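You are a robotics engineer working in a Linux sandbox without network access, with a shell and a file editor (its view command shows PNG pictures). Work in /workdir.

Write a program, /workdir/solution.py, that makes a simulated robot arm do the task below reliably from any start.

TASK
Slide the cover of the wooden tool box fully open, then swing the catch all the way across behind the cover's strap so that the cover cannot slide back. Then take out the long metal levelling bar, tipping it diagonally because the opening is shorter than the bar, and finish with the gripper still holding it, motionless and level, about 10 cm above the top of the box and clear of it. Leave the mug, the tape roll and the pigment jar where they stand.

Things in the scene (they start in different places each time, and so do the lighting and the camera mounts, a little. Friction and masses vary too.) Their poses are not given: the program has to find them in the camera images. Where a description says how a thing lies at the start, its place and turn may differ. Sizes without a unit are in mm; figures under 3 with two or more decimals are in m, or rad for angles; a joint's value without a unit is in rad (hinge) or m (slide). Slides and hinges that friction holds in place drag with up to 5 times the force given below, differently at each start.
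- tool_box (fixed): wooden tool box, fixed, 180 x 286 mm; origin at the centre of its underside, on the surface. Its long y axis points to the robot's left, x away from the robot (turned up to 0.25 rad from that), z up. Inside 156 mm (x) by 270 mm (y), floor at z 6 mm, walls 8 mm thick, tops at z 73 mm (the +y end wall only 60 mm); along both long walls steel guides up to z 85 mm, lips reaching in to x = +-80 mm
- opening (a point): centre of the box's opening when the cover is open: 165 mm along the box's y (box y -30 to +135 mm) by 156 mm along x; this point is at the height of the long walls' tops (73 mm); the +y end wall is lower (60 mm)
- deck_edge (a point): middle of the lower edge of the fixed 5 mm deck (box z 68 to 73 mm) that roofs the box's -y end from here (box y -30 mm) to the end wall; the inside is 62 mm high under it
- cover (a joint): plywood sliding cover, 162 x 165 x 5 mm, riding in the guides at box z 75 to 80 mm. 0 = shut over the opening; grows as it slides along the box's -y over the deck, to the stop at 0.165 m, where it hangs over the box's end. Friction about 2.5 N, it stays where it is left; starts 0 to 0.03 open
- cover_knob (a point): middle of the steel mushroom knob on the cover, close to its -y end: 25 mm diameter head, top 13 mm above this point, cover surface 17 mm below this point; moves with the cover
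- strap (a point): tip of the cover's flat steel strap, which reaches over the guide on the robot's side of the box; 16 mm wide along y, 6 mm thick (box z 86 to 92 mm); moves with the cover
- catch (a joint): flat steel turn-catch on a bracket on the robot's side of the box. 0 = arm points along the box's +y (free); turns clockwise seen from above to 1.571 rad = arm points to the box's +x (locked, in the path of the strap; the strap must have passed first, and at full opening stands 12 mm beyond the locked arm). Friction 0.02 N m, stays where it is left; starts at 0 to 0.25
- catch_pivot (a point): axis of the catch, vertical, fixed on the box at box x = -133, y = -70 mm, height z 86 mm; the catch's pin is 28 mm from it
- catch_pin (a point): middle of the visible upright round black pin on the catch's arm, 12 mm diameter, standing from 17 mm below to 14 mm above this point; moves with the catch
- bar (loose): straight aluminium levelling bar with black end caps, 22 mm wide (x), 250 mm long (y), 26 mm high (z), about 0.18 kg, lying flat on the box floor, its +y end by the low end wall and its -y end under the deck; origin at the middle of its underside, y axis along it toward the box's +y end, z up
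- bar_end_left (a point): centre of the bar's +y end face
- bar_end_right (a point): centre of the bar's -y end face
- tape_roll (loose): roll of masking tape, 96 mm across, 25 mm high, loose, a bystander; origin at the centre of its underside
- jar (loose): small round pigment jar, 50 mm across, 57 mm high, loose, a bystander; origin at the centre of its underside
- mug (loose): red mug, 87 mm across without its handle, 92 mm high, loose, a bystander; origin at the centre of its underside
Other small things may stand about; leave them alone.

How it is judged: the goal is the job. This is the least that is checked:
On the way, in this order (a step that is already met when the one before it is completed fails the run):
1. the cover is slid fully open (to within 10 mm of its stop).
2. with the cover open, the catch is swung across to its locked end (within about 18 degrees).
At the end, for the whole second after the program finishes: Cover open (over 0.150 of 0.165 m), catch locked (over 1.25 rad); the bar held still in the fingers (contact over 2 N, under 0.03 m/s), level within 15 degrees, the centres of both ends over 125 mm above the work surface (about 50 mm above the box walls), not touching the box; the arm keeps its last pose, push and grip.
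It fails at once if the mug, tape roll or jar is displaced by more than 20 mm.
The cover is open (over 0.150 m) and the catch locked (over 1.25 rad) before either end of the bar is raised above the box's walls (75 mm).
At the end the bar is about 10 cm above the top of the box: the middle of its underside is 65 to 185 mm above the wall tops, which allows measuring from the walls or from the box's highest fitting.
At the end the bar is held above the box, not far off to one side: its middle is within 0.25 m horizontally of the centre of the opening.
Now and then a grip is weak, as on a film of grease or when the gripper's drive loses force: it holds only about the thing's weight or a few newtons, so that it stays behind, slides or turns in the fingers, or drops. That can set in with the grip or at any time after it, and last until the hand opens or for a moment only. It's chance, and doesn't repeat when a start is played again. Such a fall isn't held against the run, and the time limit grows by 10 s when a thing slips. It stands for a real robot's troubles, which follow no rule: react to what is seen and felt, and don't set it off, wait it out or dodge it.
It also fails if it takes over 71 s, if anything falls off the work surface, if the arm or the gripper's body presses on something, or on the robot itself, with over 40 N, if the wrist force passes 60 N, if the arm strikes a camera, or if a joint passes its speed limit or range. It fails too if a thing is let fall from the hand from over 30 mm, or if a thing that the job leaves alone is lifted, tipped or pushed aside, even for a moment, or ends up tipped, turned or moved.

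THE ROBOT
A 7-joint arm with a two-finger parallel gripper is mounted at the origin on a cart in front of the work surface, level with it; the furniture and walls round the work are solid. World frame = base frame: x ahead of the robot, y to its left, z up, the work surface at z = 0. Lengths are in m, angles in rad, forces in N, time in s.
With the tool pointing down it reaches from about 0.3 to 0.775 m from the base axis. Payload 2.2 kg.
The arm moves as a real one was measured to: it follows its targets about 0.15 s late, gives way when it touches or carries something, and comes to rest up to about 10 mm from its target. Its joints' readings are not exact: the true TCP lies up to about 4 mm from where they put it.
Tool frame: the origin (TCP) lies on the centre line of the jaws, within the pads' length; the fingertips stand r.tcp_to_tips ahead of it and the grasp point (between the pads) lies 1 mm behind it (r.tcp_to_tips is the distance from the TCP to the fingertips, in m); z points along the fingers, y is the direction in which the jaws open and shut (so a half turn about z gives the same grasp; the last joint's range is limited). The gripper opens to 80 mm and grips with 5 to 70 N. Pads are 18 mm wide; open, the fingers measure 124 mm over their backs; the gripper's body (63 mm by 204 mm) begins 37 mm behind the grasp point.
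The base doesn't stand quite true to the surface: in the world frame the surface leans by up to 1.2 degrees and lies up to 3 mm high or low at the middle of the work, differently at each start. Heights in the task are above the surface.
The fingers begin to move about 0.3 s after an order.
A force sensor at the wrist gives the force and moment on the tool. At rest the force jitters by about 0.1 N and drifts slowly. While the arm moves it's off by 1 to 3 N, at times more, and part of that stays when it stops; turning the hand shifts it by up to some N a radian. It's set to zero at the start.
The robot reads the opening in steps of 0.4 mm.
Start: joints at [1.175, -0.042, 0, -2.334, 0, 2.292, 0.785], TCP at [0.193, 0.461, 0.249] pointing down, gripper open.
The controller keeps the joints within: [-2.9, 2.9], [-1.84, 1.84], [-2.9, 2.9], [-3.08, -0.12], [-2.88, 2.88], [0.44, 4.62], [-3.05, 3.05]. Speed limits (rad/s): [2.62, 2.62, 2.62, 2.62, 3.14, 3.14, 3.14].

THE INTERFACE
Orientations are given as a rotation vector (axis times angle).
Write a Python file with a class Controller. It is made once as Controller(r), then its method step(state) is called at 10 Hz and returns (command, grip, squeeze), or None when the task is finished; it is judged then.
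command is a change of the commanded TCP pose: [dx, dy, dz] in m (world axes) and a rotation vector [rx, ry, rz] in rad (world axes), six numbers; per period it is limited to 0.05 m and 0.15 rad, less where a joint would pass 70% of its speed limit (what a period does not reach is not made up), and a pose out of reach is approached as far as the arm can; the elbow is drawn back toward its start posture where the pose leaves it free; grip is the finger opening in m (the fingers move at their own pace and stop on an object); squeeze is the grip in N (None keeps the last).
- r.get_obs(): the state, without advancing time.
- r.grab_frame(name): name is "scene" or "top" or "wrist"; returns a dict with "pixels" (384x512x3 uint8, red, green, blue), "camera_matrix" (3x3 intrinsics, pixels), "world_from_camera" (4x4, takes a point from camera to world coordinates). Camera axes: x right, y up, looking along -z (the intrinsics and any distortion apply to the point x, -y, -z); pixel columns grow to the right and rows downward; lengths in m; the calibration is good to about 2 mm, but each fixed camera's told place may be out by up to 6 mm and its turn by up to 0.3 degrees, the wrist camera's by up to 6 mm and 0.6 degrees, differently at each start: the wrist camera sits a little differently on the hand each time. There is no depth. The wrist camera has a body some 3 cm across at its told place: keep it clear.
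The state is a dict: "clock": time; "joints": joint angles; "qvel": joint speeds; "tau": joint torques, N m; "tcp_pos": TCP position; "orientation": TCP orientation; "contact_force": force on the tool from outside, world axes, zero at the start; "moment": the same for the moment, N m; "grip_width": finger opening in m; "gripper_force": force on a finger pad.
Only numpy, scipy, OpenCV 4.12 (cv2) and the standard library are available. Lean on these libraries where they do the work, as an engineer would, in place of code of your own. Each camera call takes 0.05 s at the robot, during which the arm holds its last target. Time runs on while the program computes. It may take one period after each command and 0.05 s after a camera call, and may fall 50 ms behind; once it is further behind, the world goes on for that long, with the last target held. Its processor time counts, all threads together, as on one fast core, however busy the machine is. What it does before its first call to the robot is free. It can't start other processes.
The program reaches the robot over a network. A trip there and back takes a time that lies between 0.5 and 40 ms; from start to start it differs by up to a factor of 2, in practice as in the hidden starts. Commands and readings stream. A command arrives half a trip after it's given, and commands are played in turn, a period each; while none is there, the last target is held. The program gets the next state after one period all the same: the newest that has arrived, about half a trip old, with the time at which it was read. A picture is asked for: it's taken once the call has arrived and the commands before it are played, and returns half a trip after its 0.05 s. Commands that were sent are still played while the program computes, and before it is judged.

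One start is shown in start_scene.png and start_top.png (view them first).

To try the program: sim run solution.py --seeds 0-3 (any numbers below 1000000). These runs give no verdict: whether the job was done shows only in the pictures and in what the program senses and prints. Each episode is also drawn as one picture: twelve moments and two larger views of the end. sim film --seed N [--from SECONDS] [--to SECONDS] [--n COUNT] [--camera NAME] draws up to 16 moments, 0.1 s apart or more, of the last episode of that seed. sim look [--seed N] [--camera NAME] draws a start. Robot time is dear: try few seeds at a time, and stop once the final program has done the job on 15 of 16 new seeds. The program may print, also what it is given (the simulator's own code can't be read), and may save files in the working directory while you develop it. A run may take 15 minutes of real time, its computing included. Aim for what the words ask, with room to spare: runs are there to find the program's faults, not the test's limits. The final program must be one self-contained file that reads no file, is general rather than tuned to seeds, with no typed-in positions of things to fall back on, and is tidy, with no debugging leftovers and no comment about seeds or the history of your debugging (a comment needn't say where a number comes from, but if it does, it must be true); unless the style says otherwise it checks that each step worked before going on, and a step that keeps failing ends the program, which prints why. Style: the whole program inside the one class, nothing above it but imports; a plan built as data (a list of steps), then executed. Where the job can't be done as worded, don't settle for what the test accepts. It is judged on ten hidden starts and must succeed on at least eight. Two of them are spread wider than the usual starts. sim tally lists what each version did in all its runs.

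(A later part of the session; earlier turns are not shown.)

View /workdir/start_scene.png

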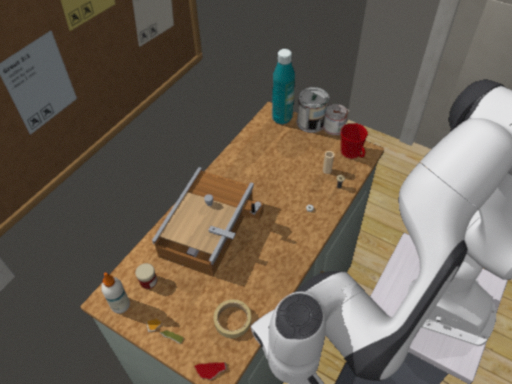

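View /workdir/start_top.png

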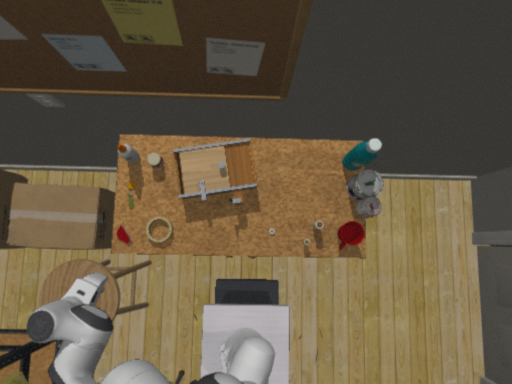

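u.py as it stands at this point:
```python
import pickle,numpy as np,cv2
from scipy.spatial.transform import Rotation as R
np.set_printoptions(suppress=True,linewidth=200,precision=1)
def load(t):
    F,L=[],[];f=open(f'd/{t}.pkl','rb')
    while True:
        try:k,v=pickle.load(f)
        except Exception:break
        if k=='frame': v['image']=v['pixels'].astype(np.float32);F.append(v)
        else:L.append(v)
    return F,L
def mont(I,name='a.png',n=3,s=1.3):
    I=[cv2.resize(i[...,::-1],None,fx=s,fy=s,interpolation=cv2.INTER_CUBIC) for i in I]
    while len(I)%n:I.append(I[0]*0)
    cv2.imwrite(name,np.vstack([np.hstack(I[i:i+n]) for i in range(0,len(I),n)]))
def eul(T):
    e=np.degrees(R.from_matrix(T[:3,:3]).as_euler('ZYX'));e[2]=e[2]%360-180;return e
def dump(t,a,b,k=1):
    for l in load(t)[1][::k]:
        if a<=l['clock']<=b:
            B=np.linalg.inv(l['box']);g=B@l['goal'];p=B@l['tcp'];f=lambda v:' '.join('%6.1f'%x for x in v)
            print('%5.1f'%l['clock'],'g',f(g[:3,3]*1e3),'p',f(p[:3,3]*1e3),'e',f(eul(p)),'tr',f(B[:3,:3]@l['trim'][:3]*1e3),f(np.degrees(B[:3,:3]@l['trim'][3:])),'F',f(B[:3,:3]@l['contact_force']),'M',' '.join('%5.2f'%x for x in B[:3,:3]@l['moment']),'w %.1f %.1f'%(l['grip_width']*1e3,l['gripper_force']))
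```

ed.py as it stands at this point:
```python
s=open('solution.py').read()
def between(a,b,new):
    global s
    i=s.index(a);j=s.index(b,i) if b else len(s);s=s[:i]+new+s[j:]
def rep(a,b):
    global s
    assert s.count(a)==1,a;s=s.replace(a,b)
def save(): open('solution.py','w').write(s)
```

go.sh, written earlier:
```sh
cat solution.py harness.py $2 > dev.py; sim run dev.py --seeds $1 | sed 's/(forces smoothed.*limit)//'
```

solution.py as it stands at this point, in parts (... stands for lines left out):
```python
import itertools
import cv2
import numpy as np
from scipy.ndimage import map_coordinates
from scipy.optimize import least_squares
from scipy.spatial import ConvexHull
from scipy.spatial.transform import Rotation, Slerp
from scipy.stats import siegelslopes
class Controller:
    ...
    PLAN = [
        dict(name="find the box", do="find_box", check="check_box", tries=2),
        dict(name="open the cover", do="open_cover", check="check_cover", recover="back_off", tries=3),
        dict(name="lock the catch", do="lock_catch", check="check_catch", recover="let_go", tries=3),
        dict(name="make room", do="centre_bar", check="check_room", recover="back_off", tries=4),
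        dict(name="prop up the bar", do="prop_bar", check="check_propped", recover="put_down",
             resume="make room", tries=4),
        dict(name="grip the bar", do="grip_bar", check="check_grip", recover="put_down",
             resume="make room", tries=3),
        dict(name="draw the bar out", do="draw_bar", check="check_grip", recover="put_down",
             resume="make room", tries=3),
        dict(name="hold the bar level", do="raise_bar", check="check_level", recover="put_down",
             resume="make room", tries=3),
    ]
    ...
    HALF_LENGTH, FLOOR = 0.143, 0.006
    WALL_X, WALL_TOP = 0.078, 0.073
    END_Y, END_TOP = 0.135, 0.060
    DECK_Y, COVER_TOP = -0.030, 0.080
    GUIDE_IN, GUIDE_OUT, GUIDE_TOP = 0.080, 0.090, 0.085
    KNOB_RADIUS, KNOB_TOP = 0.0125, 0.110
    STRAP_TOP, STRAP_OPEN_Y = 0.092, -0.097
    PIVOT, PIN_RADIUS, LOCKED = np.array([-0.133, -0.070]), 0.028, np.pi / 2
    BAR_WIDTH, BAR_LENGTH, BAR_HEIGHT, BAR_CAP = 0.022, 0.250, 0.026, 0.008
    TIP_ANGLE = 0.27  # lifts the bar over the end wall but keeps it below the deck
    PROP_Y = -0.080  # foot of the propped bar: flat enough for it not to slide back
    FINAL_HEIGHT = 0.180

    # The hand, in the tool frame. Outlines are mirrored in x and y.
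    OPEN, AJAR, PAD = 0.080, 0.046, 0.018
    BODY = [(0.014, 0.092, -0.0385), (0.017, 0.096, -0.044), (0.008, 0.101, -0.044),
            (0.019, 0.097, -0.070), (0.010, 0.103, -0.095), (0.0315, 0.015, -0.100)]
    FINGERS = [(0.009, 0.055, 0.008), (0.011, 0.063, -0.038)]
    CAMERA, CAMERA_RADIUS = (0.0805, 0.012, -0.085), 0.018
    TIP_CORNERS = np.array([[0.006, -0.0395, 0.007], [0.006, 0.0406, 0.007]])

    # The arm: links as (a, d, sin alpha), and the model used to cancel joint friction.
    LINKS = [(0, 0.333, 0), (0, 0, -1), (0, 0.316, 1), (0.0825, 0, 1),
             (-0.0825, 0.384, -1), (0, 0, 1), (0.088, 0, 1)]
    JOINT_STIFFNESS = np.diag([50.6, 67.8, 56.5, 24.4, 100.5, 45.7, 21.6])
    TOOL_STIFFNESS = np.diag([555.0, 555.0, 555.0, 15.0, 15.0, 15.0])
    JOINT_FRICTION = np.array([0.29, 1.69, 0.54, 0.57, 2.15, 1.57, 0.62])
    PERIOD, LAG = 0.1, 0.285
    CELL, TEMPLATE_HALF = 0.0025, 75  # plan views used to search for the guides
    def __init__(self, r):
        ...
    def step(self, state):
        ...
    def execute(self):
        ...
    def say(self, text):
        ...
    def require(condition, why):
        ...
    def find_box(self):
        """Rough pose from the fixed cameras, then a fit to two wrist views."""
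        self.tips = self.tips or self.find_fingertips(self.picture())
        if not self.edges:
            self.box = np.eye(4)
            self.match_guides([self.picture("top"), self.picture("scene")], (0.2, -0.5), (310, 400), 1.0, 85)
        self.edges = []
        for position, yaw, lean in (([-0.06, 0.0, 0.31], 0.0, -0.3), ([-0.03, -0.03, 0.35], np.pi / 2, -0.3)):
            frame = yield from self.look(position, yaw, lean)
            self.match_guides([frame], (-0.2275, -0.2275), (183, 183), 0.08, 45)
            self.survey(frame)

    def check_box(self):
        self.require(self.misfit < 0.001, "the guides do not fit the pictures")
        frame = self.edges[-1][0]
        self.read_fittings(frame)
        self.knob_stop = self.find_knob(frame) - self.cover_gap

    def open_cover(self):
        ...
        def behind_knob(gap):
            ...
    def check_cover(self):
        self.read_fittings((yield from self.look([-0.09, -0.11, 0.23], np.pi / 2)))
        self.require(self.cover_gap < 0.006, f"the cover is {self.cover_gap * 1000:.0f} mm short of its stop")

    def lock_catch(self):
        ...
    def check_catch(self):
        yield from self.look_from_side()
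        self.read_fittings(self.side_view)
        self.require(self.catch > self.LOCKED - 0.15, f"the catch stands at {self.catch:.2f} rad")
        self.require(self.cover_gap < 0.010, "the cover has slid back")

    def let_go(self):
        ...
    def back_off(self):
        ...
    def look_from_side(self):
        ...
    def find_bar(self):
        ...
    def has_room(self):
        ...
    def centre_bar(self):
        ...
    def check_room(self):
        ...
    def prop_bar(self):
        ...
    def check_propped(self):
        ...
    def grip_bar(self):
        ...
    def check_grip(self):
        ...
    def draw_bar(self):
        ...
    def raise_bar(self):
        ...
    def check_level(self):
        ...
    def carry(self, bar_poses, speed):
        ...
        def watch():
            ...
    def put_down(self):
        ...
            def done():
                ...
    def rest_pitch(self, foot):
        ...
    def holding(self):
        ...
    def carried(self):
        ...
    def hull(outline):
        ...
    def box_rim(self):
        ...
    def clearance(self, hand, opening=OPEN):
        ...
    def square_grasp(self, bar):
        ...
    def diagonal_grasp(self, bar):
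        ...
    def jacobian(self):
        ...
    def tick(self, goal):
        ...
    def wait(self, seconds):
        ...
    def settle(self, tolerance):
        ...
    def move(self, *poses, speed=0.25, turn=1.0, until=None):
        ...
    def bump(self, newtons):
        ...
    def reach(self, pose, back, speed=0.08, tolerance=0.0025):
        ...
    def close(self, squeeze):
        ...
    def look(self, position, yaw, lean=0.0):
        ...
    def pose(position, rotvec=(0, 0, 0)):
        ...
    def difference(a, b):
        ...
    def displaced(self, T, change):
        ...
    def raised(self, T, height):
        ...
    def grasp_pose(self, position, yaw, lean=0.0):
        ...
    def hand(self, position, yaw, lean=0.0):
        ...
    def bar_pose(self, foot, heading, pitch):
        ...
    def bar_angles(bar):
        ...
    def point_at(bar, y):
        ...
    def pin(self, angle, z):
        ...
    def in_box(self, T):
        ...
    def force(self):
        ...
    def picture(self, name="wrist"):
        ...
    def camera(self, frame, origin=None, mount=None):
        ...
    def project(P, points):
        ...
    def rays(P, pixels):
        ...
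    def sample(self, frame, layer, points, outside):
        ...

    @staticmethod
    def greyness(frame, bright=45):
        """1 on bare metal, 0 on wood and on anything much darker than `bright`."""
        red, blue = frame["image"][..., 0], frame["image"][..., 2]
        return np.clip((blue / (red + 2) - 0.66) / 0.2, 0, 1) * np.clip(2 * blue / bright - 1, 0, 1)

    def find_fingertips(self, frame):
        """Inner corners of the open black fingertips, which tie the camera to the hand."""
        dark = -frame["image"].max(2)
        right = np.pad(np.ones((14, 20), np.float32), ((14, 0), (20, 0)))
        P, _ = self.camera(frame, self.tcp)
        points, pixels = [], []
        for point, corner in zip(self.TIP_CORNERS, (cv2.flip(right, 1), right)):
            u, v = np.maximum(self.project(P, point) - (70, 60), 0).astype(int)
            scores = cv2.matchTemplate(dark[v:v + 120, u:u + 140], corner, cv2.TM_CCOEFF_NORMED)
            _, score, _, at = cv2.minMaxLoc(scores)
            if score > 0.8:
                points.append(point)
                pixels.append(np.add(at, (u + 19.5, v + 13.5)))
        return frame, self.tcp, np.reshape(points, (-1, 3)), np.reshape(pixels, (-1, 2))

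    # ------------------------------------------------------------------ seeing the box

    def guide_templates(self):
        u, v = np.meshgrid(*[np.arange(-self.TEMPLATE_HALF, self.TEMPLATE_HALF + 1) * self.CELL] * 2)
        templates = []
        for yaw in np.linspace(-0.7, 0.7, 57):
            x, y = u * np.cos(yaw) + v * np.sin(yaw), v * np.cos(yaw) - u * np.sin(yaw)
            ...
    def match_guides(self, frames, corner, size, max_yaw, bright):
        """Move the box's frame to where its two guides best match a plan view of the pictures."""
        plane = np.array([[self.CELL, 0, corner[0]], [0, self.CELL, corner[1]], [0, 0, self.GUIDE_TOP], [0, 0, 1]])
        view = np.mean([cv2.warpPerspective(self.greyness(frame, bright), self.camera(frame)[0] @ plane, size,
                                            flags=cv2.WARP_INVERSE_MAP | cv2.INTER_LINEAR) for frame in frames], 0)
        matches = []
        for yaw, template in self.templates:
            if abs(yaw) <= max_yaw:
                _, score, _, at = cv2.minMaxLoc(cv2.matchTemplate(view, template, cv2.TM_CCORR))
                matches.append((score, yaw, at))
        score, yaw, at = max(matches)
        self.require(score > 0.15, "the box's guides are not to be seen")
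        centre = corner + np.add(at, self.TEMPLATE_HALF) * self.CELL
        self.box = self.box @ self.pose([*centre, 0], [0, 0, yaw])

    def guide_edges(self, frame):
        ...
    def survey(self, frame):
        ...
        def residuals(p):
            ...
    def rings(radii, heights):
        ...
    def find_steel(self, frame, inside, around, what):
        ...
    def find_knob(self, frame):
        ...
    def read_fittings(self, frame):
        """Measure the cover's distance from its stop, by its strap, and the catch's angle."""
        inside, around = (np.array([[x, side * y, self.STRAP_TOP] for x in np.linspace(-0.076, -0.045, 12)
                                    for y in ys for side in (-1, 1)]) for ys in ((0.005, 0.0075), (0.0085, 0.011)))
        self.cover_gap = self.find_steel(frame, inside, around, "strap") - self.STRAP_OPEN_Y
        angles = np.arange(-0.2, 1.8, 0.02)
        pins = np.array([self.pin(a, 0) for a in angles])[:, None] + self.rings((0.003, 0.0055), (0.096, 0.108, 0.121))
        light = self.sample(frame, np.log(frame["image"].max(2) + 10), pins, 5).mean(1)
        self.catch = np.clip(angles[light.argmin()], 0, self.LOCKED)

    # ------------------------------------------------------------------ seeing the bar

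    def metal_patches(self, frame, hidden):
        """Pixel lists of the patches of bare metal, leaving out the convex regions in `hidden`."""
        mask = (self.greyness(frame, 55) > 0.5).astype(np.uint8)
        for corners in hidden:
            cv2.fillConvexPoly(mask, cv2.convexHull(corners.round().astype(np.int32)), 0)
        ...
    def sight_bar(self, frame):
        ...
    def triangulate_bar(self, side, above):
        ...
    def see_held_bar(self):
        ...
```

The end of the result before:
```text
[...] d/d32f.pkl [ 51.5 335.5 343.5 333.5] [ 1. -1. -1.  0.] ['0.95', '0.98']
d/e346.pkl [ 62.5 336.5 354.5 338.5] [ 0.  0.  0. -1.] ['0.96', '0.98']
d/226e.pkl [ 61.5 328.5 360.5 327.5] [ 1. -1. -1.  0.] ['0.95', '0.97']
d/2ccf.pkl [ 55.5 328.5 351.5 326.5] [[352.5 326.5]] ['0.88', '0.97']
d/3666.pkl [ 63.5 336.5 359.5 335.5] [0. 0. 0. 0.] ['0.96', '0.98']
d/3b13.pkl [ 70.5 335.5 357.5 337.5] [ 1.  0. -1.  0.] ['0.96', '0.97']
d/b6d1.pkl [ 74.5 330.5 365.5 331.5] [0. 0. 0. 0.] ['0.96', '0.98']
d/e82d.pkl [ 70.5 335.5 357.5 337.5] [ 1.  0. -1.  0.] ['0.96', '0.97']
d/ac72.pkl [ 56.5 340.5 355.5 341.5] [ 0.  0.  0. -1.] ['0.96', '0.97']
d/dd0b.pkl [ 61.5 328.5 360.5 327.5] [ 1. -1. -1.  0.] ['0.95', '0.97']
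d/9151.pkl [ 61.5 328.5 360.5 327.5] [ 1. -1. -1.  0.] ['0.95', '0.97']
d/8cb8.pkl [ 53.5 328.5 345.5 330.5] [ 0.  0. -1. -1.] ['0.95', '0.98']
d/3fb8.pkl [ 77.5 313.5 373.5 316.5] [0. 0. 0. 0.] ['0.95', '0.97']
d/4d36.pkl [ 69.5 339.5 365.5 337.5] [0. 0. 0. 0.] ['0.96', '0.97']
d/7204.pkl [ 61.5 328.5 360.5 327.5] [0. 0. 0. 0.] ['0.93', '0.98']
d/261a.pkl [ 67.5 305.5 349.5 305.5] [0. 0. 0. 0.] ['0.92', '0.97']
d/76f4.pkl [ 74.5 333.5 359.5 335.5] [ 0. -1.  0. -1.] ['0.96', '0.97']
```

```bash
cd /workdir; sed -i 's/\[\[0.006, -0.0395, 0.007\], \[0.006, 0.0406, 0.007\]\]/[[0.0061, -0.0394, 0.007], [0.0061, 0.0405, 0.007]]/' solution.py; sh go.sh 7 f4.py; sh go.sh 25
```

```text
seed 7: ran (53.35 s, 0.26 s of it while the program computed)
  peaks : {'wrist_N': 19.8, 'joint_speed': 0.51}
  printed:
    TAG 2ccf
      4.8 s  find the box: done box [605.8, 153.6, 7.2, 22.3, -13.0, 133.6] mount [2.9, 0.4, -0.5, 7.0, 5.9, -8.5] tips 2 misfit 0.2 knob -177.8 gap 141.5 catch 0.16
     12.4 s  open the cover: done  knob -177.8 gap 0.5 catch 0.14
     20.7 s  lock the catch: done  knob -177.8 gap 0.8 catch 1.50
     22.0 s  make room: done bar [-1.7, -118.9, 6.0] [39.8, 0.0]
            reached [-9.2 71.  28. ] [144.  -8. 180.] err [-2.1 -0.4  0.2] clr 4.2 F [-0.7  0.1  0.1]
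     33.9 s  prop up the bar: done bar [18.9, -65.4, 6.9] [125.7, 256.9]
            reached [ 2.5 64.7 59. ] [ 97. -15. 180.] err [-2.1  0.2 -0.2] clr 6.9 F [-0.4  0.1 -0.3]
     37.1 s  grip the bar: done bar [18.5, -64.7, 7.9] [128.5, 258.1] w 21.5 tilts []
    INJECT
     38.5 s  could not draw the bar out: the grip has lost its force bar [10.9, -1.8, 39.6] [60.5, 527.1] w 21.5 tilts [-0.9, -1.1]
     44.7 s  make room: done bar [10.2, -75.7, 7.8] [62.0, 242.6]
     44.7 s  prop up the bar: done bar [10.2, -75.7, 7.8] [62.0, 242.6]
            reached [ 2.  55.9 57.9] [ 94. -14. 180.] err [-2.  -0.  -0.3] clr 6.5 F [-0.4  0.1 -0.3]
     48.0 s  grip the bar: done bar [9.7, -75.3, 8.5] [64.9, 243.9] w 21.5 tilts []
     50.1 s  draw the bar out: done bar [1.5, 0.6, 105.3] [9.4, 389.2] w 21.5 tilts [-0.5, -0.9, -0.7, -1.0]
     52.0 s  hold the bar level: done bar [0.4, -71.8, 175.1] [-0.4, 16.6] w 21.5 tilts [-1.6, -0.8, -0.0, -0.2]
seed 7 drawn, picture: /workdir/pics/film_25_7.png
1 run
seed 25: ran (61.42 s, 0.21 s of it while the program computed)
  peaks : {'wrist_N': 18.26, 'joint_speed': 0.46}
  printed:
    TAG d32f
      5.3 s  find the box: done box [570.0, -134.7, 3.9, -5.7, 14.4, -26.4] mount [3.6, 4.1, 0.9, -3.5, -2.8, -6.0] tips 2 misfit 0.1 knob -177.5 gap 160.8 catch 0.08
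     13.1 s  open the cover: done  knob -177.5 gap 0.0 catch 0.08
     21.4 s  lock the catch: done  knob -177.5 gap 1.0 catch 1.50
     32.0 s  make room: done bar [-13.9, -125.6, 6.0] [-58.8, 0.0]
            reached [-2.4 69.1 28. ] [  35.   -0. -180.] err [-1.9  1.2  0.1] clr 6.5 F [ 0.2  0.4 -0.5]
     44.2 s  prop up the bar: done bar [0.8, -67.9, 6.1] [12.6, 259.6]
            reached [-0.9 63.  58.5] [ 91. -15. 180.] err [-2.5 -0.  -0.5] clr 6.4 F [-0.5  0.5 -0.1]
     47.5 s  could not grip the bar: the grip has lost its force bar [-0.4, -67.6, 6.8] [13.4, 257.5] w 21.9 tilts []
     52.8 s  make room: done bar [-2.8, -75.7, 6.9] [5.5, 246.7]
     52.8 s  prop up the bar: done bar [-2.8, -75.7, 6.9] [5.5, 246.7]
            reached [-3.6 55.9 57.6] [ 90. -14. 180.] err [-2.4  0.6 -0.6] clr 6.2 F [ 0.1  0.4 -0.2]
     56.1 s  grip the bar: done bar [-3.9, -74.9, 7.5] [5.3, 247.0] w 21.5 tilts []
     58.1 s  draw the bar out: done bar [2.6, 1.3, 102.0] [5.2, 403.7] w 21.5 tilts [0.3, -0.1, 0.1, 0.1]
     60.0 s  hold the bar level: done bar [-0.2, -71.3, 176.8] [2.8, 1.5] w 21.5 tilts [0.1, 0.1, 0.0, 0.0]
seed 25 drawn, picture: /workdir/pics/film_26_25.png
1 run
```

```bash
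cd /workdir; md5sum solution.py; sim run solution.py --seeds 200-207 > r1.txt; grep -E "^seed [0-9]+:|peaks|could not|giving|level: done|Error" r1.txt | sed 's/(forces.*limit)//'
```

```text
4fd64318ccf8c0251a8b562688953def  solution.py
seed 200: ran (42.65 s, 0.26 s of it while the program computed)
  peaks : {'wrist_N': 20.76, 'joint_speed': 0.47}
     41.3 s  hold the bar level: done
seed 201: ran (42.58 s, 0.28 s of it while the program computed)
  peaks : {'wrist_N': 18.63, 'joint_speed': 0.49}
     41.2 s  hold the bar level: done
seed 202: ran (43.04 s, 0.28 s of it while the program computed)
  peaks : {'wrist_N': 18.69, 'joint_speed': 0.48}
     41.7 s  hold the bar level: done
seed 203: ran (42.46 s, 0.25 s of it while the program computed)
  peaks : {'wrist_N': 19.99, 'joint_speed': 0.44}
     41.1 s  hold the bar level: done
seed 204: ran (51.58 s, 0.21 s of it while the program computed)
  peaks : {'wrist_N': 18.36, 'joint_speed': 0.52}
     50.2 s  hold the bar level: done
seed 205: ran (39.7 s)
  peaks : {'wrist_N': 17.85, 'joint_speed': 0.51}
     21.2 s  could not lock the catch: the catch stands at 1.30 rad
     29.8 s  could not lock the catch: the catch stands at 1.30 rad
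     38.3 s  could not lock the catch: the catch stands at 1.30 rad
     38.3 s  giving up after 3 tries
seed 206: ran (43.21 s, 0.24 s of it while the program computed)
  peaks : {'wrist_N': 21.49, 'joint_speed': 0.45}
     41.8 s  hold the bar level: done
seed 207: ran (42.9 s, 0.29 s of it while the program computed)
  peaks : {'wrist_N': 19.7, 'joint_speed': 0.5}
     41.5 s  hold the bar level: done
```

```bash
cd /workdir; sh go.sh 205 | tee r.txt; t=$(grep TAG r.txt|awk '{print $2}'); python3 - <<E
from u import *
import types
from solution import Controller as C
c=C(types.SimpleNamespace(tcp_to_tips=.008));F,L=load('$t');c.box=L[-1]['box'];c.mount=L[-1]['mount'];I=[]
for f in [f for f in F if f['name']=='wrist'][1:5]:
    c.read_fittings(f)
    P=c.camera(f)[0];u,v=c.project(P,c.pin(.8,.1)).astype(int);im=cv2.resize(cv2.getRectSubPix(f['pixels'],(81,81),(float(u),float(v))),None,fx=6,fy=6,interpolation=2)
    for p in c.project(P,c.pin(c.catch,0)+c.rings([.006],[.092,.123])):cv2.circle(im,((p-(u,v)+40.5)*6).astype(int),1,(0,255,0))
    cv2.putText(im,'%.2f'%c.catch,(5,25),0,1,(255,255,255));I.append(im)
mont(I,n=4,s=1);dump('$t',17.5,19.2,3)
E
```

View /workdir/a.png

```text
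seed 205: ran (39.75 s, 0.05 s of it while the program computed)
  peaks : {'wrist_N': 17.84, 'joint_speed': 0.51}
  printed:
    TAG d516
      5.1 s  find the box: done box [619.5, 80.6, 6.0, 8.9, -16.1, 51.8] mount [-2.5, -8.4, -1.1, 18.9, -14.0, 127.7] tips 2 misfit 0.2 knob -178.0 gap 152.5 catch 0.30
     13.0 s  open the cover: done  knob -178.0 gap 4.3 catch 0.00
     21.2 s  could not lock the catch: the catch stands at 1.30 rad  knob -178.0 gap 8.0 catch 1.30
     29.8 s  could not lock the catch: the catch stands at 1.30 rad  knob -178.0 gap 8.0 catch 1.30
     38.4 s  could not lock the catch: the catch stands at 1.28 rad  knob -178.0 gap 8.0 catch 1.28
     38.4 s  giving up after 3 tries 
seed 205 drawn, picture: /workdir/pics/film_35_205.png
1 run
 17.5 g -105.2  -67.7  113.0 p -113.6  -55.3  112.8 e   45.0    0.4    0.3 tr    5.5   -2.4   -3.0    0.5   -0.0    0.4 F   -6.7    1.6    2.3 M  0.54  1.37 -0.01 w 11.7 6.0
 17.8 g -105.0  -77.7  113.0 p -112.1  -62.2  112.8 e   45.1    0.2    0.4 tr    6.1   -4.4   -2.8    0.1   -0.0    0.6 F   -9.0    7.5    4.3 M  1.65  1.94 -0.01 w 12.1 6.0
 18.1 g -105.0  -79.0  113.0 p -109.4  -65.4  112.8 e   45.3    0.0    0.4 tr    4.4   -7.3   -2.2   -0.2    0.0    0.7 F   -3.9   11.9    2.2 M  2.57  1.04 -0.06 w 20.4 6.0
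 18.4 g -106.1  -74.9  112.9 p -108.2  -66.8  112.8 e   45.3   -0.0    0.3 tr   -0.9   -3.7    2.2    0.0   -0.2   -1.1 F   -4.0   12.8    1.5 M  2.73  0.89 -0.08 w 24.2 6.0
 18.7 g -108.2  -66.8  112.8 p -109.2  -65.5  112.7 e   45.3   -0.1    0.4 tr    3.2   -5.4   -1.5   -0.3    0.0    0.7 F   -6.6    9.7    4.0 M  2.18  1.41 -0.03 w 20.8 6.0
 19.0 g -108.2  -66.8  112.8 p -112.3  -62.0  112.6 e   45.5    0.0    0.6 tr    4.1   -3.0   -2.0   -0.2   -0.0    0.2 F   -7.1    6.2    6.2 M  1.41  1.58  0.01 w 11.7 6.0
```

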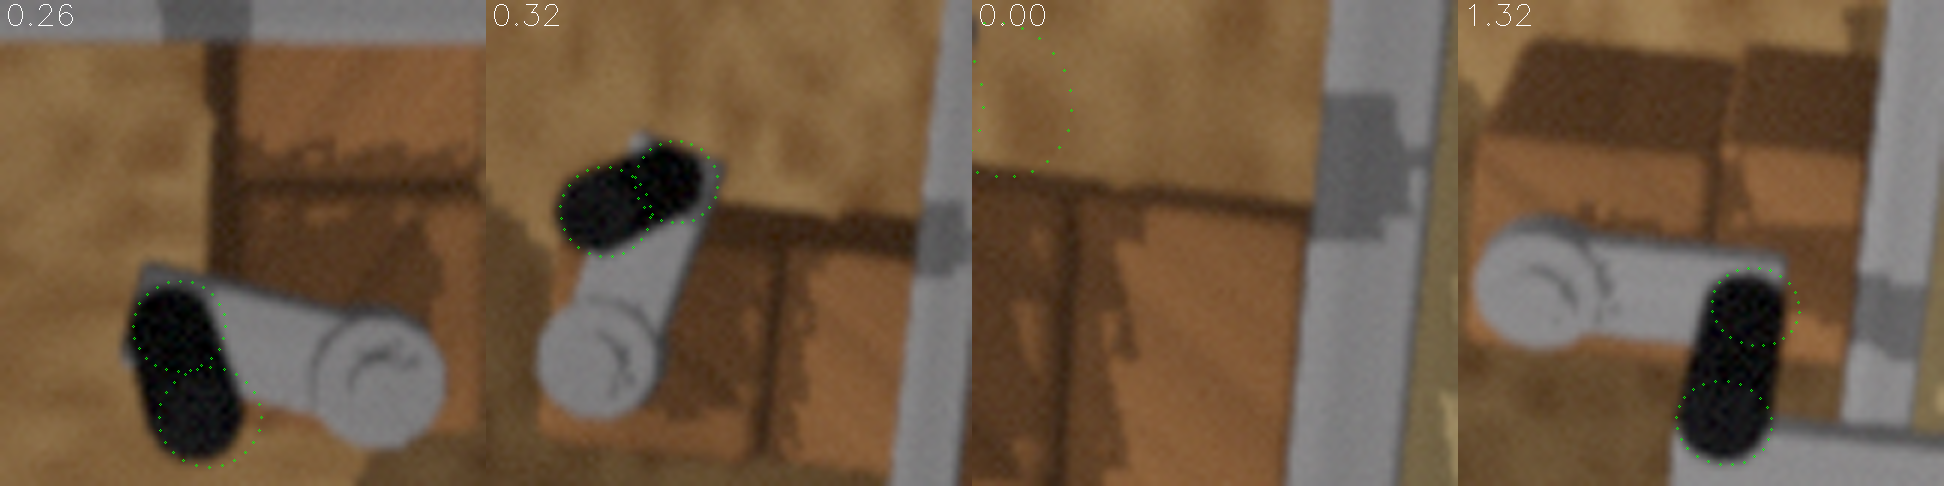

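```bash
cd /workdir; python3 - <<'E'
from u import *
import types,solution
b=solution.Controller(types.SimpleNamespace(tcp_to_tips=.008));I=[]
for f in [f for f in load('d516')[0] if f['name']=='wrist'][:4]:
    f['image']=cv2.GaussianBlur(f['image'],None,.6);b.tcp=f['tcp'];q=b.find_fingertips(f)[3];print(q);im=f['pixels'].copy()
    for p in q:cv2.circle(im,p.astype(int),4,(0,255,0))
    I.append(im)
mont(I,n=2,s=1.5)
E
```

View /workdir/a.png

```text
[[ 51.5 274.5]
 [348.5 313.5]]
[[ 48.5 311.5]
 [347.5 313.5]]
[[ 48.5 311.5]
 [346.5 313.5]]
[[ 76.5 321.5]]
```

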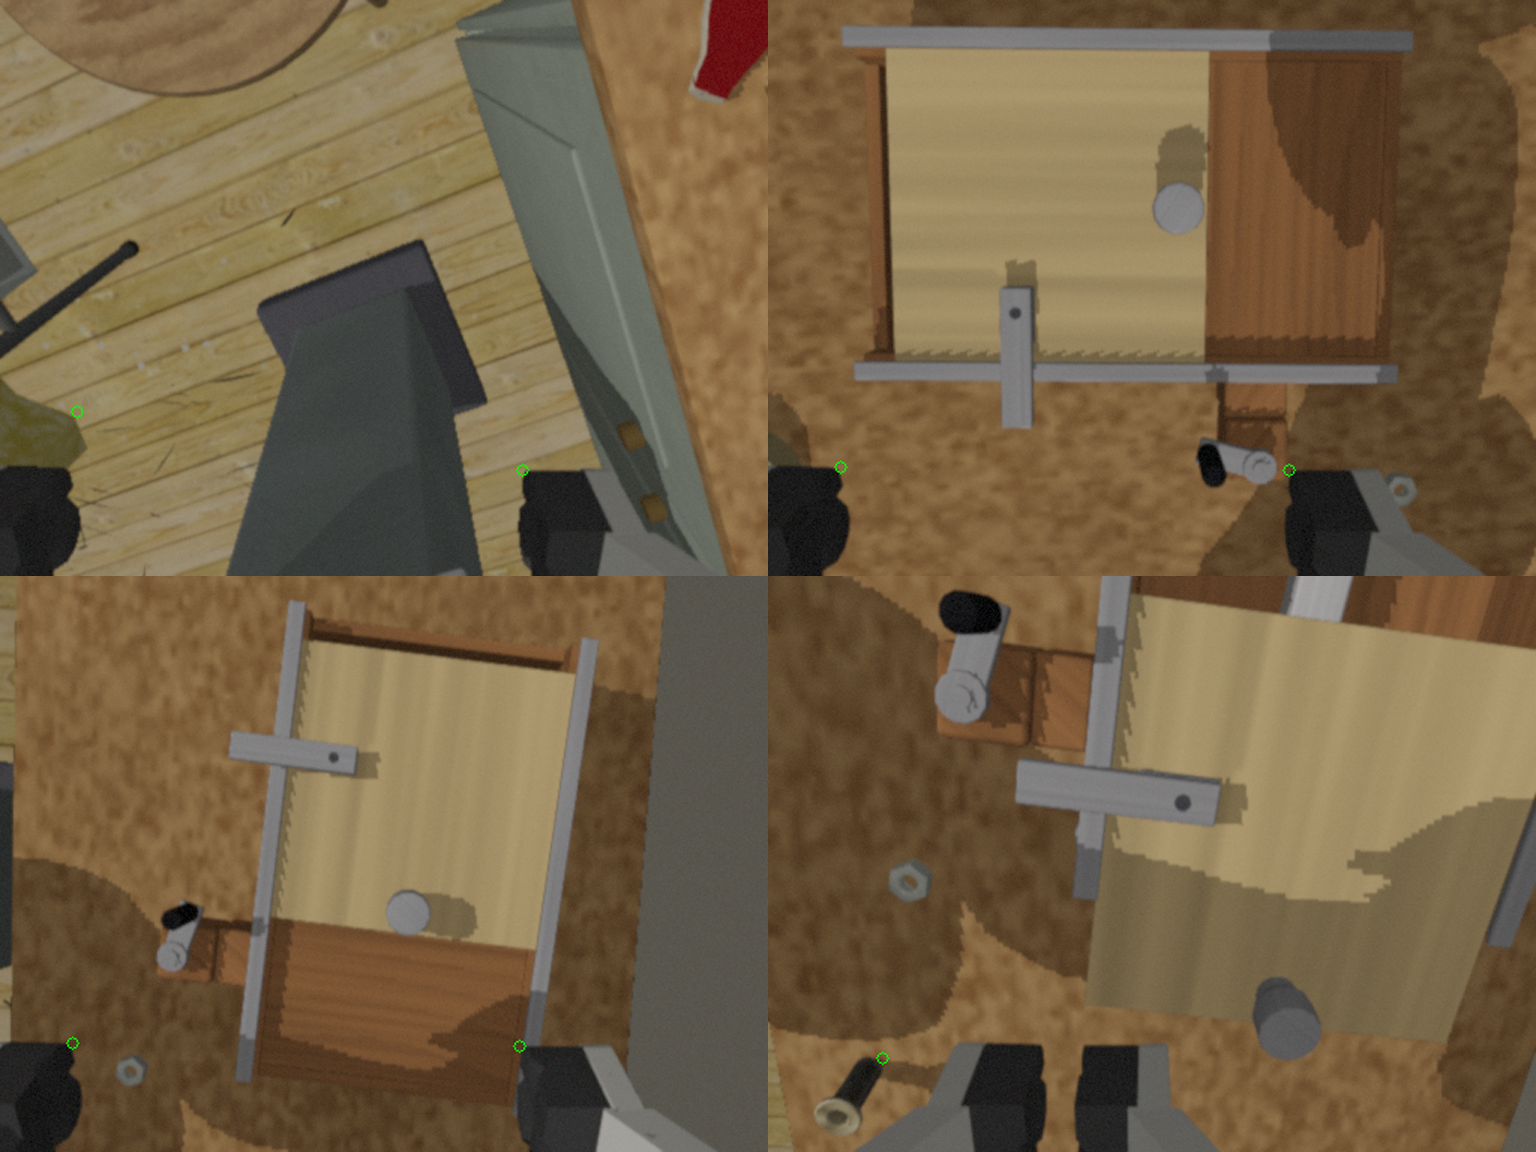

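```bash
cd /workdir; cp solution.py old.py; python3 - <<'E'
from ed import *
rep("        self.tips = self.tips or self.find_fingertips(self.picture())\n","        frames, tcp = [self.picture()], self.tcp\n")
rep("""            self.match_guides([frame], (-0.2275""","""            frames.append(frame)
            self.tips = self.find_fingertips(frames, tcp)
            self.match_guides([frame], (-0.2275""")
rep("""        frame = self.edges[-1][0]
""","""        self.require(np.all(abs(self.mount) < np.repeat([0.012, 0.03], 3)), "the camera's mount comes out implausible")
        frame = self.edges[-1][0]
""")
between("    def find_fingertips","    # ------------------------------------------------------------------ seeing the box",'''    def find_fingertips(self, frames, tcp):
        """Inner corners of the open black fingertips, which tie the camera to the hand.

        Only the fingers stay dark in every frame. `tcp` is the hand's pose in the first one.
        """
        dark = -np.max([frame["image"].max(2) for frame in frames], 0)
        right = np.pad(np.ones((14, 20), np.float32), ((14, 0), (20, 0)))
        expected = self.project(self.camera(frames[0], tcp, np.zeros(6))[0], self.TIP_CORNERS)
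        scores, pixels = [], []
        for near, corner in zip(expected, (cv2.flip(right, 1), right)):
            u, v = np.maximum(near - (60, 55), 0).astype(int)
            match = cv2.matchTemplate(dark[v:v + 110, u:u + 120], corner, cv2.TM_CCOEFF_NORMED)
            _, score, _, at = cv2.minMaxLoc(match)
            scores.append(score)
            pixels.append(np.add(at, (u + 19.5, v + 13.5)))
        trusted = min(scores) > 0.8 and np.all(np.ptp(pixels - expected, axis=0) < (25, 8))
        count = 2 if trusted else 0
        return frames[0], tcp, self.TIP_CORNERS[:count], np.array(pixels)[:count]

''')
rep("[-0.09, -0.11, 0.23]","[-0.09, -0.095, 0.25]")
rep("""        self.catch = np.clip(""","""        self.require(np.median(light) - light.min() > 0.3, "the catch's pin is not to be seen")
        self.catch = np.clip(""")
save()
E
python3 - <<'E'
from u import *
import types,glob,solution
b=solution.Controller(types.SimpleNamespace(tcp_to_tips=.008));med=np.median;S=[]
for t in glob.glob('d/????.pkl'):
    F,L=load(t[2:6]);W=[f for f in F if f['name']=='wrist']
    if len(W)<5:continue
    for f in F[:7]:f['image']=cv2.GaussianBlur(f['image'],None,.6)
    b.box=np.eye(4);b.mount=np.zeros(6);b.edges=[];mm=cv2.minMaxLoc;sc=[];cv2.minMaxLoc=lambda x:(sc.append(mm(x)[1]),mm(x))[1]
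    b.match_guides([[f for f in F if f['name']==n][0] for n in('top','scene')],(0.2,-0.5),(310,400),1.0,85);cv2.minMaxLoc=mm
    for i in(1,2):
        b.tips=b.find_fingertips(W[:i+1],W[0]['tcp']);b.match_guides([W[i]],(-0.2275,-0.2275),(183,183),0.08,45);b.survey(W[i])
    S=[];np.median=lambda x:(S.append(med(x)-x.min()),med(x))[1];b.check_box();b.read_fittings(W[3]);b.read_fittings(W[4]);np.median=med
    print(t,'coarse %.2f'%max(sc),len(b.tips[2]),b.mount*1e3,'catch %.2f gap %.1f contrast %.2f'%(b.catch,b.cover_gap*1e3,min(S)))
E
sh go.sh 205
```

```text
seed 205: ran (42.87 s, 0.27 s of it while the program computed)
  peaks : {'wrist_N': 17.63, 'joint_speed': 0.51}
  printed:
    TAG d516
      5.0 s  find the box: done box [619.0, 75.5, 4.1, 5.7, -7.2, -72.4] mount [3.4, -3.4, -2.5, 2.1, 3.9, 4.8] tips 2 misfit 0.1 knob -177.5 gap 153.0 catch 0.26
     12.9 s  open the cover: done  knob -177.5 gap 0.5 catch 0.26
     20.9 s  lock the catch: done  knob -177.5 gap 1.3 catch 1.52
     22.2 s  make room: done bar [-9.0, -124.9, 6.0] [-48.4, 0.0]
            reached [ 0.4 69.9 28. ] [ 35.   0. 180.] err [-2.3  0.3  0.2] clr 6.2 F [-0.1  0.   0.3]
     34.3 s  prop up the bar: done bar [-2.9, -66.4, 7.9] [-12.5, 253.1]
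            reached [-1.3 60.  58.2] [ 89. -15. 180.] err [-2.  -1.  -0.7] clr 6.5 F [ 0.2  0.1 -0.8]
     37.6 s  grip the bar: done bar [-3.8, -66.3, 8.0] [-13.3, 255.4] w 21.5 tilts []
     39.6 s  draw the bar out: done bar [1.7, 2.1, 105.3] [5.3, 401.1] w 21.5 tilts [0.4, -0.3, 0.4, -0.1]
     41.5 s  hold the bar level: done bar [0.4, -71.6, 176.6] [-0.3, 9.1] w 21.5 tilts [-0.4, -0.3, 0.3, 0.3]
seed 205 drawn, picture: /workdir/pics/film_36_205.png
1 run
Traceback (most recent call last):
  File "<stdin>", line 12, in <module>
  File "/workdir/solution.py", line 712, in read_fittings
    self.require(np.median(light) - light.min() > 0.3, "the catch's pin is not to be seen")
    ~~~~~~~~~~~~^^^^^^^^^^^^^^^^^^^^^^^^^^^^^^^^^^^^^^^^^^^^^^^^^^^^^^^^^^^^^^^^^^^^^^^^^^^
  File "/workdir/solution.py", line 126, in require
    raise RuntimeError(why)
RuntimeError: the catch's pin is not to be seen
```

```bash
cd /workdir; python3 - <<'E'
from u import *
import types,glob,solution
b=solution.Controller(types.SimpleNamespace(tcp_to_tips=.008));med=np.median;I=[];b.require=lambda *a:0
for t in glob.glob('d/????.pkl'):
    F,L=load(t[2:6]);W=[f for f in F if f['name']=='wrist']
    if len(W)<5:continue
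    for f in F[:7]:f['image']=cv2.GaussianBlur(f['image'],None,.6)
    b.box=np.eye(4);b.mount=np.zeros(6);b.edges=[];mm=cv2.minMaxLoc;sc=[];cv2.minMaxLoc=lambda x:(sc.append(mm(x)[1]),mm(x))[1]
    b.match_guides([[f for f in F if f['name']==n][0] for n in('top','scene')],(0.2,-0.5),(310,400),1.0,85);cv2.minMaxLoc=mm
    for i in(1,2):
        b.tips=b.find_fingertips(W[:i+1],W[0]['tcp']);b.match_guides([W[i]],(-0.2275,-0.2275),(183,183),0.08,45);b.survey(W[i])
    S=[];A=[];np.median=lambda x:(S.append(med(x)-x.min()),med(x))[1]
    for f in W[2:5]:
        b.read_fittings(f);A.append(b.catch);I.append((S[-1],f['pixels']))
    np.median=med
    print(t,'coarse %.2f'%max(sc),len(b.tips[2]),b.mount*1e3,'catch',*['%.2f'%a for a in A],'contrast',*['%.2f'%a for a in S])
mont([i[1] for i in sorted(I,key=lambda i:i[0])[:6]])
E
```

View /workdir/a.png

```text
d/14b9.pkl coarse 0.80 2 [-1.5  3.9  0.5 -1.4 -1.5 -3.2] catch 0.16 0.16 1.50 contrast 0.67 0.28 0.61
d/b861.pkl coarse 0.64 2 [ 0.1  2.6 -3.4  6.   5.1  4.1] catch 0.16 0.14 1.52 contrast 1.28 1.28 1.32
d/c04d.pkl coarse 0.62 2 [ 4.2  3.2  0.6  2.3  0.4 -3.6] catch 0.04 0.04 1.48 contrast 1.24 1.07 1.22
d/d32f.pkl coarse 0.59 2 [ 3.6  4.1  0.9 -3.5 -2.8 -6. ] catch 0.08 0.08 1.50 contrast 1.10 1.14 1.24
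d/e346.pkl coarse 0.73 2 [ 0.9  4.7  0.8 -0.5  3.6  4.8] catch 0.08 0.08 1.50 contrast 0.66 0.69 0.48
d/226e.pkl coarse 0.81 2 [-0.5  0.7 -1.5  3.7 -2.6 -2.8] catch 0.04 0.08 1.54 contrast 0.98 0.91 1.21
d/2ccf.pkl coarse 0.61 2 [ 2.7  0.3 -0.4  7.5  5.3 -5. ] catch 0.16 0.12 1.48 contrast 0.86 0.91 1.16
d/3666.pkl coarse 0.72 2 [ 0.5  3.1 -0.5  3.9  4.8 -5.1] catch 0.10 0.06 1.48 contrast 1.11 1.08 1.23
d/3b13.pkl coarse 0.31 2 [-0.1  5.   2.8 -0.3  5.6  4.4] catch 0.26 0.20 1.54 contrast 0.98 0.96 1.47
d/b6d1.pkl coarse 0.66 2 [-2.   2.4  1.5  4.5  3.9  1.5] catch 0.14 0.12 1.50 contrast 0.69 0.53 0.77
d/e82d.pkl coarse 0.31 2 [-0.1  5.   2.8 -0.1  5.5  4.5] catch 0.22 0.22 1.54 contrast 0.97 0.90 1.55
d/ac72.pkl coarse 0.77 2 [ 1.5  4.2 -1.7  3.8  4.1  1.3] catch 0.22 0.20 1.52 contrast 0.71 1.04 0.51
d/9151.pkl coarse 0.81 2 [-0.4  0.8 -1.5  3.  -2.1 -2.9] catch 0.06 0.06 1.46 contrast 0.99 0.83 0.99
d/8cb8.pkl coarse 0.57 2 [ 2.9  3.1  0.7 -5.9  0.1  6. ] catch 0.22 0.22 1.50 contrast 0.98 1.02 1.24
d/3fb8.pkl coarse 0.73 2 [-3.4 -2.3 -0.6  1.8  7.8 10.3] catch 0.08 0.08 1.48 contrast 1.21 1.21 0.94
d/4d36.pkl coarse 0.32 2 [-2.3  4.  -0.4  2.7 -4.6 -5.3] catch 0.26 0.26 1.52 contrast 1.07 0.85 1.13
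d/7204.pkl coarse 0.77 2 [-0.2  0.4 -1.4  6.5 -0.5 -3.4] catch 0.12 0.12 1.50 contrast 0.69 0.73 0.51
d/261a.pkl coarse 0.46 2 [ 2.2 -3.3  4.9  1.8  8.2 -2.3] catch 0.10 0.08 1.54 contrast 0.87 1.25 1.23
d/d516.pkl coarse 0.76 2 [ 3.4 -3.4 -2.5  2.1  3.9  4.8] catch 0.26 0.26 1.52 contrast 1.06 1.11 1.31
d/76f4.pkl coarse 0.81 2 [-0.2  4.4  3.6  2.4 10.3  2.8] catch 0.20 0.18 1.52 contrast 1.22 1.26 1.33
```

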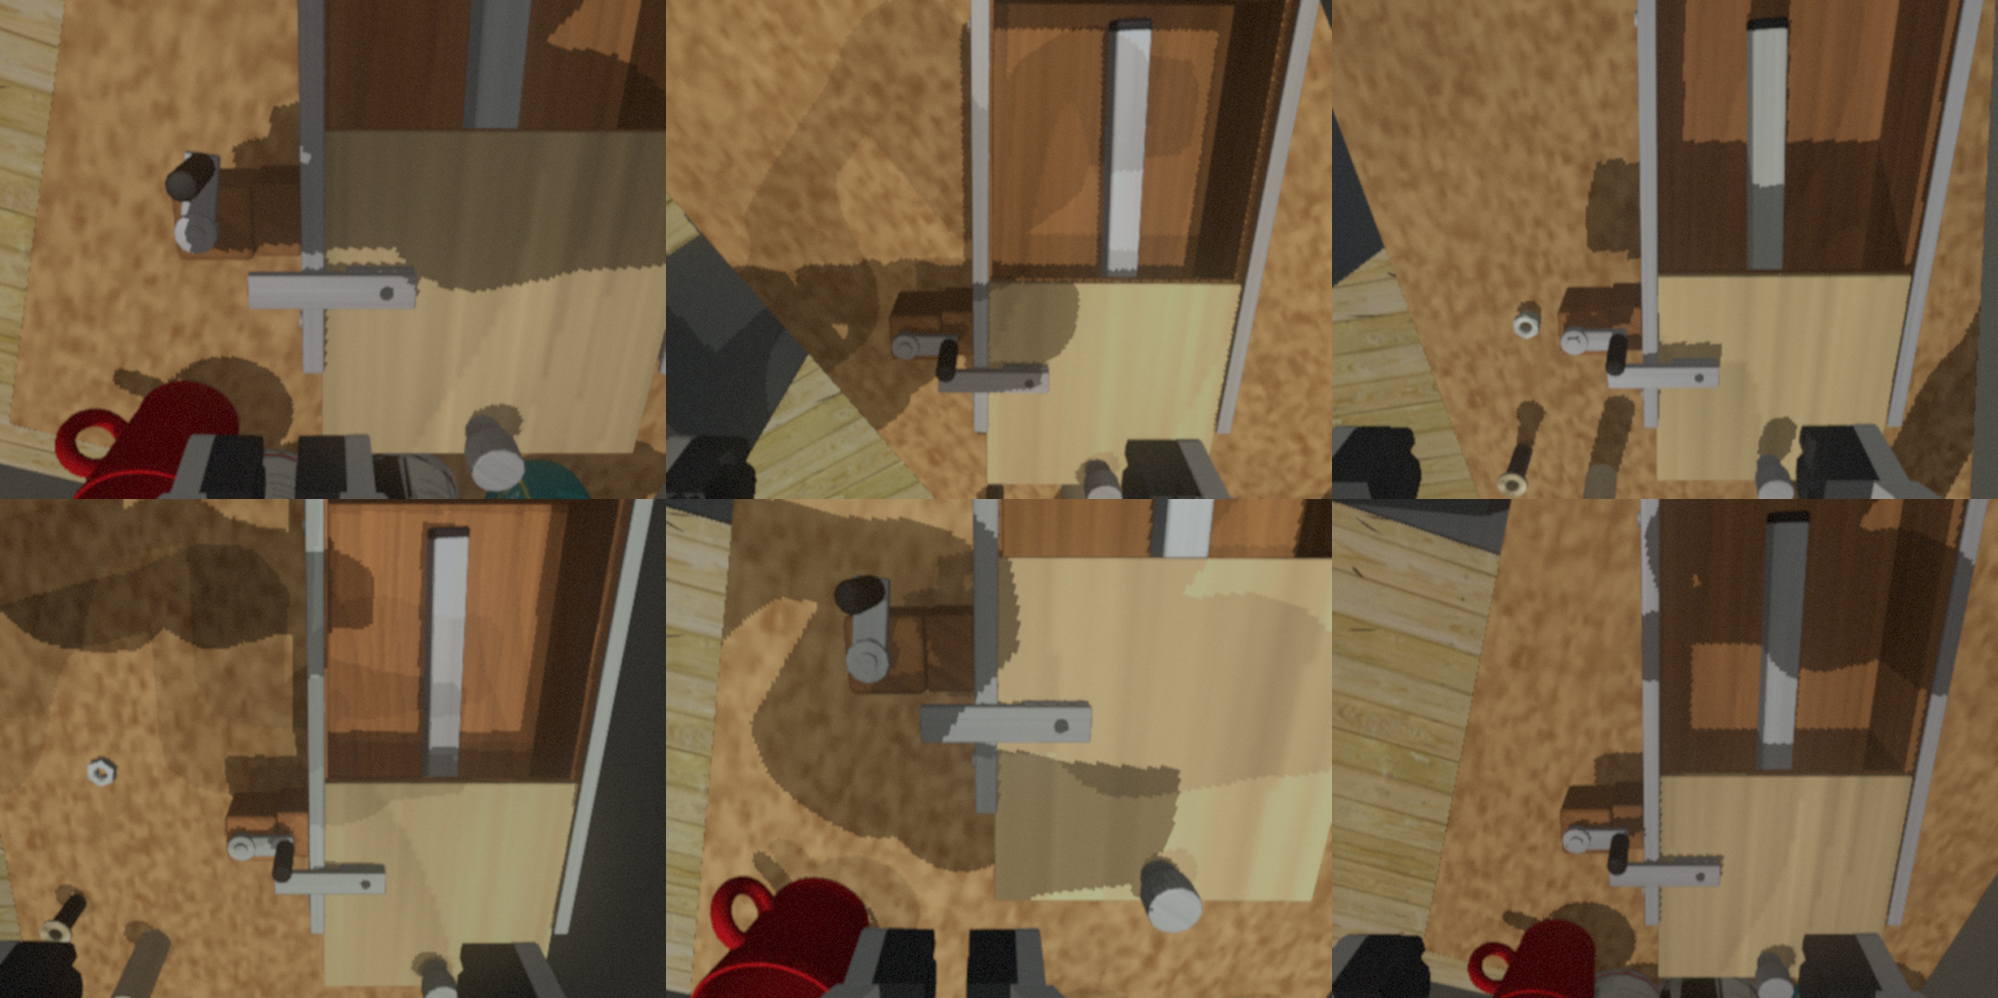

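```bash
cd /workdir; python3 - <<'E'
from ed import *
between("        view = np.mean([cv2.warp","        score, yaw, at = max",'''        views = [cv2.warpPerspective(self.greyness(frame, bright), self.camera(frame)[0] @ plane, size,
                                     flags=cv2.WARP_INVERSE_MAP | cv2.INTER_LINEAR) for frame in frames]
        matches = []
        for view, (yaw, template) in itertools.product(views, self.templates):
            if abs(yaw) <= max_yaw:
                _, score, _, at = cv2.minMaxLoc(cv2.matchTemplate(view, template, cv2.TM_CCORR))
                matches.append((score, yaw, at))
''')
rep("a plan view of the pictures","a plan view of one of the pictures")
rep("score > 0.15","score > 0.25")
between("        angles = np.arange(-0.2","    # ------------------------------------------------------------------ seeing the bar",'''        self.catch = self.find_catch(frame)

    def find_catch(self, frame):
        """The angle at which the pin is darkest and the arm has least of the wood's colour."""
        angles = np.arange(-0.2, 1.8, 0.02)
        turns = Rotation.from_rotvec(np.outer(angles, (0, 0, 1))).as_matrix()
        pin = self.rings((0.003, 0.0055), (0.096, 0.108, 0.121)) + (0, self.PIN_RADIUS, 0)
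        arm = np.array(list(itertools.product(np.linspace(-0.006, 0.006, 7), np.linspace(0.012, 0.032, 8), [0.091])))
        pins, arms = (points @ turns + (*self.PIVOT, 0) for points in (pin, arm))
        red, blue = frame["image"][..., 0], frame["image"][..., 2]
        cost = (self.sample(frame, np.log(red + 10), pins, 5).mean(1)
                + 2 * self.sample(frame, (red - blue) / (red + 10), arms, 0.5).mean(1))
        self.require(np.median(cost) - cost.min() > 0.3, "the catch is not to be seen")
        return np.clip(angles[cost.argmin()], 0, self.LOCKED)

''')
save()
E
python3 - <<'E'
from u import *
import types,glob,solution
b=solution.Controller(types.SimpleNamespace(tcp_to_tips=.008));med=np.median
for t in glob.glob('d/????.pkl'):
    F,L=load(t[2:6]);W=[f for f in F if f['name']=='wrist']
    if len(W)<5:continue
    for f in F[:7]:f['image']=cv2.GaussianBlur(f['image'],None,.6)
    o=[]
    for n in('top','scene'):
        b.box=np.eye(4);b.mount=np.zeros(6);b.edges=[];mm=cv2.minMaxLoc;sc=[];cv2.minMaxLoc=lambda x:(sc.append(mm(x)[1]),mm(x))[1]
        b.match_guides([[f for f in F if f['name']==n][0]],(0.2,-0.5),(310,400),1.0,85);cv2.minMaxLoc=mm;o+=['%.2f'%max(sc),b.difference(b.box,L[-1]['box'])[[0,1,5]]*1e3]
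    for i in(1,2):
        b.tips=b.find_fingertips(W[:i+1],W[0]['tcp']);b.match_guides([W[i]],(-0.2275,-0.2275),(183,183),0.08,45);b.survey(W[i])
    S=[];A=[];np.median=lambda x:(S.append(med(x)-x.min()),med(x))[1]
    for f in W[2:5]:b.read_fittings(f);A.append(b.catch)
    np.median=med
    print(t,*o,'catch',*['%.2f'%a for a in A],'contrast',*['%.2f'%a for a in S])
E
```

```text
d/14b9.pkl 0.82 [-3.7  9.2 16.6] 0.86 [-1.2 11.7 -8.4] catch 0.16 0.16 1.48 contrast 1.27 0.80 1.36
d/b861.pkl 0.72 [  0.4  -0.1 -10. ] 0.72 [ -4.6   4.9 -10. ] catch 0.16 0.12 1.50 contrast 2.21 2.37 2.21
d/c04d.pkl 0.70 [-5.7  7.8  0.3] 0.78 [-0.7 10.3  0.3] catch 0.04 0.02 1.48 contrast 2.05 2.00 2.12
d/d32f.pkl 0.79 [-4.9 -0.3  4.9] 0.87 [-12.4   2.2   4.9] catch 0.08 0.08 1.50 contrast 2.06 2.10 2.24
d/e346.pkl 0.63 [-5.7 -9.9  0.9] 0.84 [-0.7 -2.4  0.9] catch 0.08 0.08 1.50 contrast 1.20 1.21 1.17
d/226e.pkl 0.81 [ -2.4  -2.5 -10.7] 0.83 [  0.1   5.  -10.7] catch 0.04 0.08 1.54 contrast 1.87 1.75 2.22
d/2ccf.pkl 0.81 [-0.8 -1.1 -5.8] 0.85 [-8.3  1.4 -5.8] catch 0.16 0.12 1.48 contrast 1.76 1.94 2.21
d/3666.pkl 0.83 [-2.7  1.   3. ] 0.86 [-0.2  8.5  3. ] catch 0.08 0.06 1.48 contrast 2.06 2.11 2.27
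d/3b13.pkl 0.74 [  1.8  -1.2 -13.3] 0.84 [ -8.2  13.8 -13.3] catch 0.18 0.20 1.50 contrast 1.88 1.64 2.56
d/b6d1.pkl 0.82 [-1.7 10.2 -5.2] 0.86 [-6.7  2.7 19.8] catch 0.14 0.12 1.50 contrast 1.33 1.10 1.56
d/e82d.pkl 0.73 [ 2.1 -1.7 -6.3] 0.84 [-7.9 13.3 -6.3] catch 0.18 0.20 1.52 contrast 1.88 1.58 2.55
d/ac72.pkl 0.82 [-3.6 -2.8 17.8] 0.78 [-3.6 12.2 17.8] catch 0.22 0.20 1.50 contrast 1.21 1.71 1.22
d/9151.pkl 0.81 [-2.2 -2.4 -0.9] 0.83 [ 0.3  5.1 -0.9] catch 0.06 0.06 1.46 contrast 1.87 1.64 1.96
d/8cb8.pkl 0.70 [-1.1  1.2 -5.6] 0.83 [-8.6  1.2 -5.6] catch 0.20 0.22 1.50 contrast 1.48 1.69 1.98
d/3fb8.pkl 0.85 [ 5.   3.6 -1.6] 0.77 [-0.  -1.4 -1.6] catch 0.10 0.08 1.46 contrast 2.15 2.23 1.90
d/4d36.pkl 0.81 [ 1.7  0.8 -3.9] 0.87 [-10.8   3.3  -3.9] catch 0.26 0.26 1.54 contrast 1.97 1.49 2.10
d/7204.pkl 0.81 [-3.  -2.2 18.2] 0.74 [-3.  -7.2 18.2] catch 0.12 0.12 1.50 contrast 1.24 1.34 1.25
d/261a.pkl 0.84 [5.1 1.6 7.5] 0.87 [-7.4  9.1  7.5] catch 0.08 0.08 1.52 contrast 1.88 2.23 2.33
d/d516.pkl 0.70 [-1.5  2.1  2.5] 0.81 [-1.5  2.1  2.5] catch 0.26 0.28 1.50 contrast 1.89 1.99 2.29
d/76f4.pkl 0.81 [-11.1  -2.1  19.5] 0.83 [-8.6  5.4 19.5] catch 0.20 0.20 1.50 contrast 2.21 2.30 2.31
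```

```bash
cd /workdir; sed -i 's/self.LOCKED - 0.15/self.LOCKED - 0.2/' solution.py; md5sum solution.py; sim run solution.py --seeds 300-307 > r2.txt; grep -E "^seed [0-9]+:|peaks|could not|giving|level: done|Error" r2.txt | sed 's/(forces.*limit)//'
```

```text
5963ab9733bcb92e50419a34777f9b28  solution.py
seed 300: ran (51.9 s, 0.34 s of it while the program computed)
  peaks : {'wrist_N': 20.75, 'joint_speed': 0.46}
     37.8 s  could not draw the bar out: the grip has lost its force
     50.5 s  hold the bar level: done
seed 301: ran (43.67 s, 0.37 s of it while the program computed)
  peaks : {'wrist_N': 19.76, 'joint_speed': 0.44}
     42.3 s  hold the bar level: done
seed 302: ran (42.97 s, 0.38 s of it while the program computed)
  peaks : {'wrist_N': 17.36, 'joint_speed': 0.49}
     41.6 s  hold the bar level: done
seed 303: ran (43.38 s, 0.33 s of it while the program computed)
  peaks : {'wrist_N': 19.53, 'joint_speed': 0.48}
     42.0 s  hold the bar level: done
seed 304: ran (53.42 s, 0.34 s of it while the program computed)
  peaks : {'wrist_N': 20.77, 'joint_speed': 0.44}
     40.3 s  could not hold the bar level: the grip has lost its force
     52.0 s  hold the bar level: done
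seed 305: ran (51.83 s, 0.31 s of it while the program computed)
  peaks : {'wrist_N': 18.08, 'joint_speed': 0.53}
     50.5 s  hold the bar level: done
seed 306: ran (53.07 s, 0.34 s of it while the program computed)
  peaks : {'wrist_N': 24.24, 'joint_speed': 0.4}
     51.7 s  hold the bar level: done
seed 307: ran (53.27 s, 0.7 s of it while the program computed)
  peaks : {'wrist_N': 20.37, 'joint_speed': 0.47}
     27.8 s  could not prop up the bar: the bar slipped out of the pinch
     51.9 s  hold the bar level: done
```

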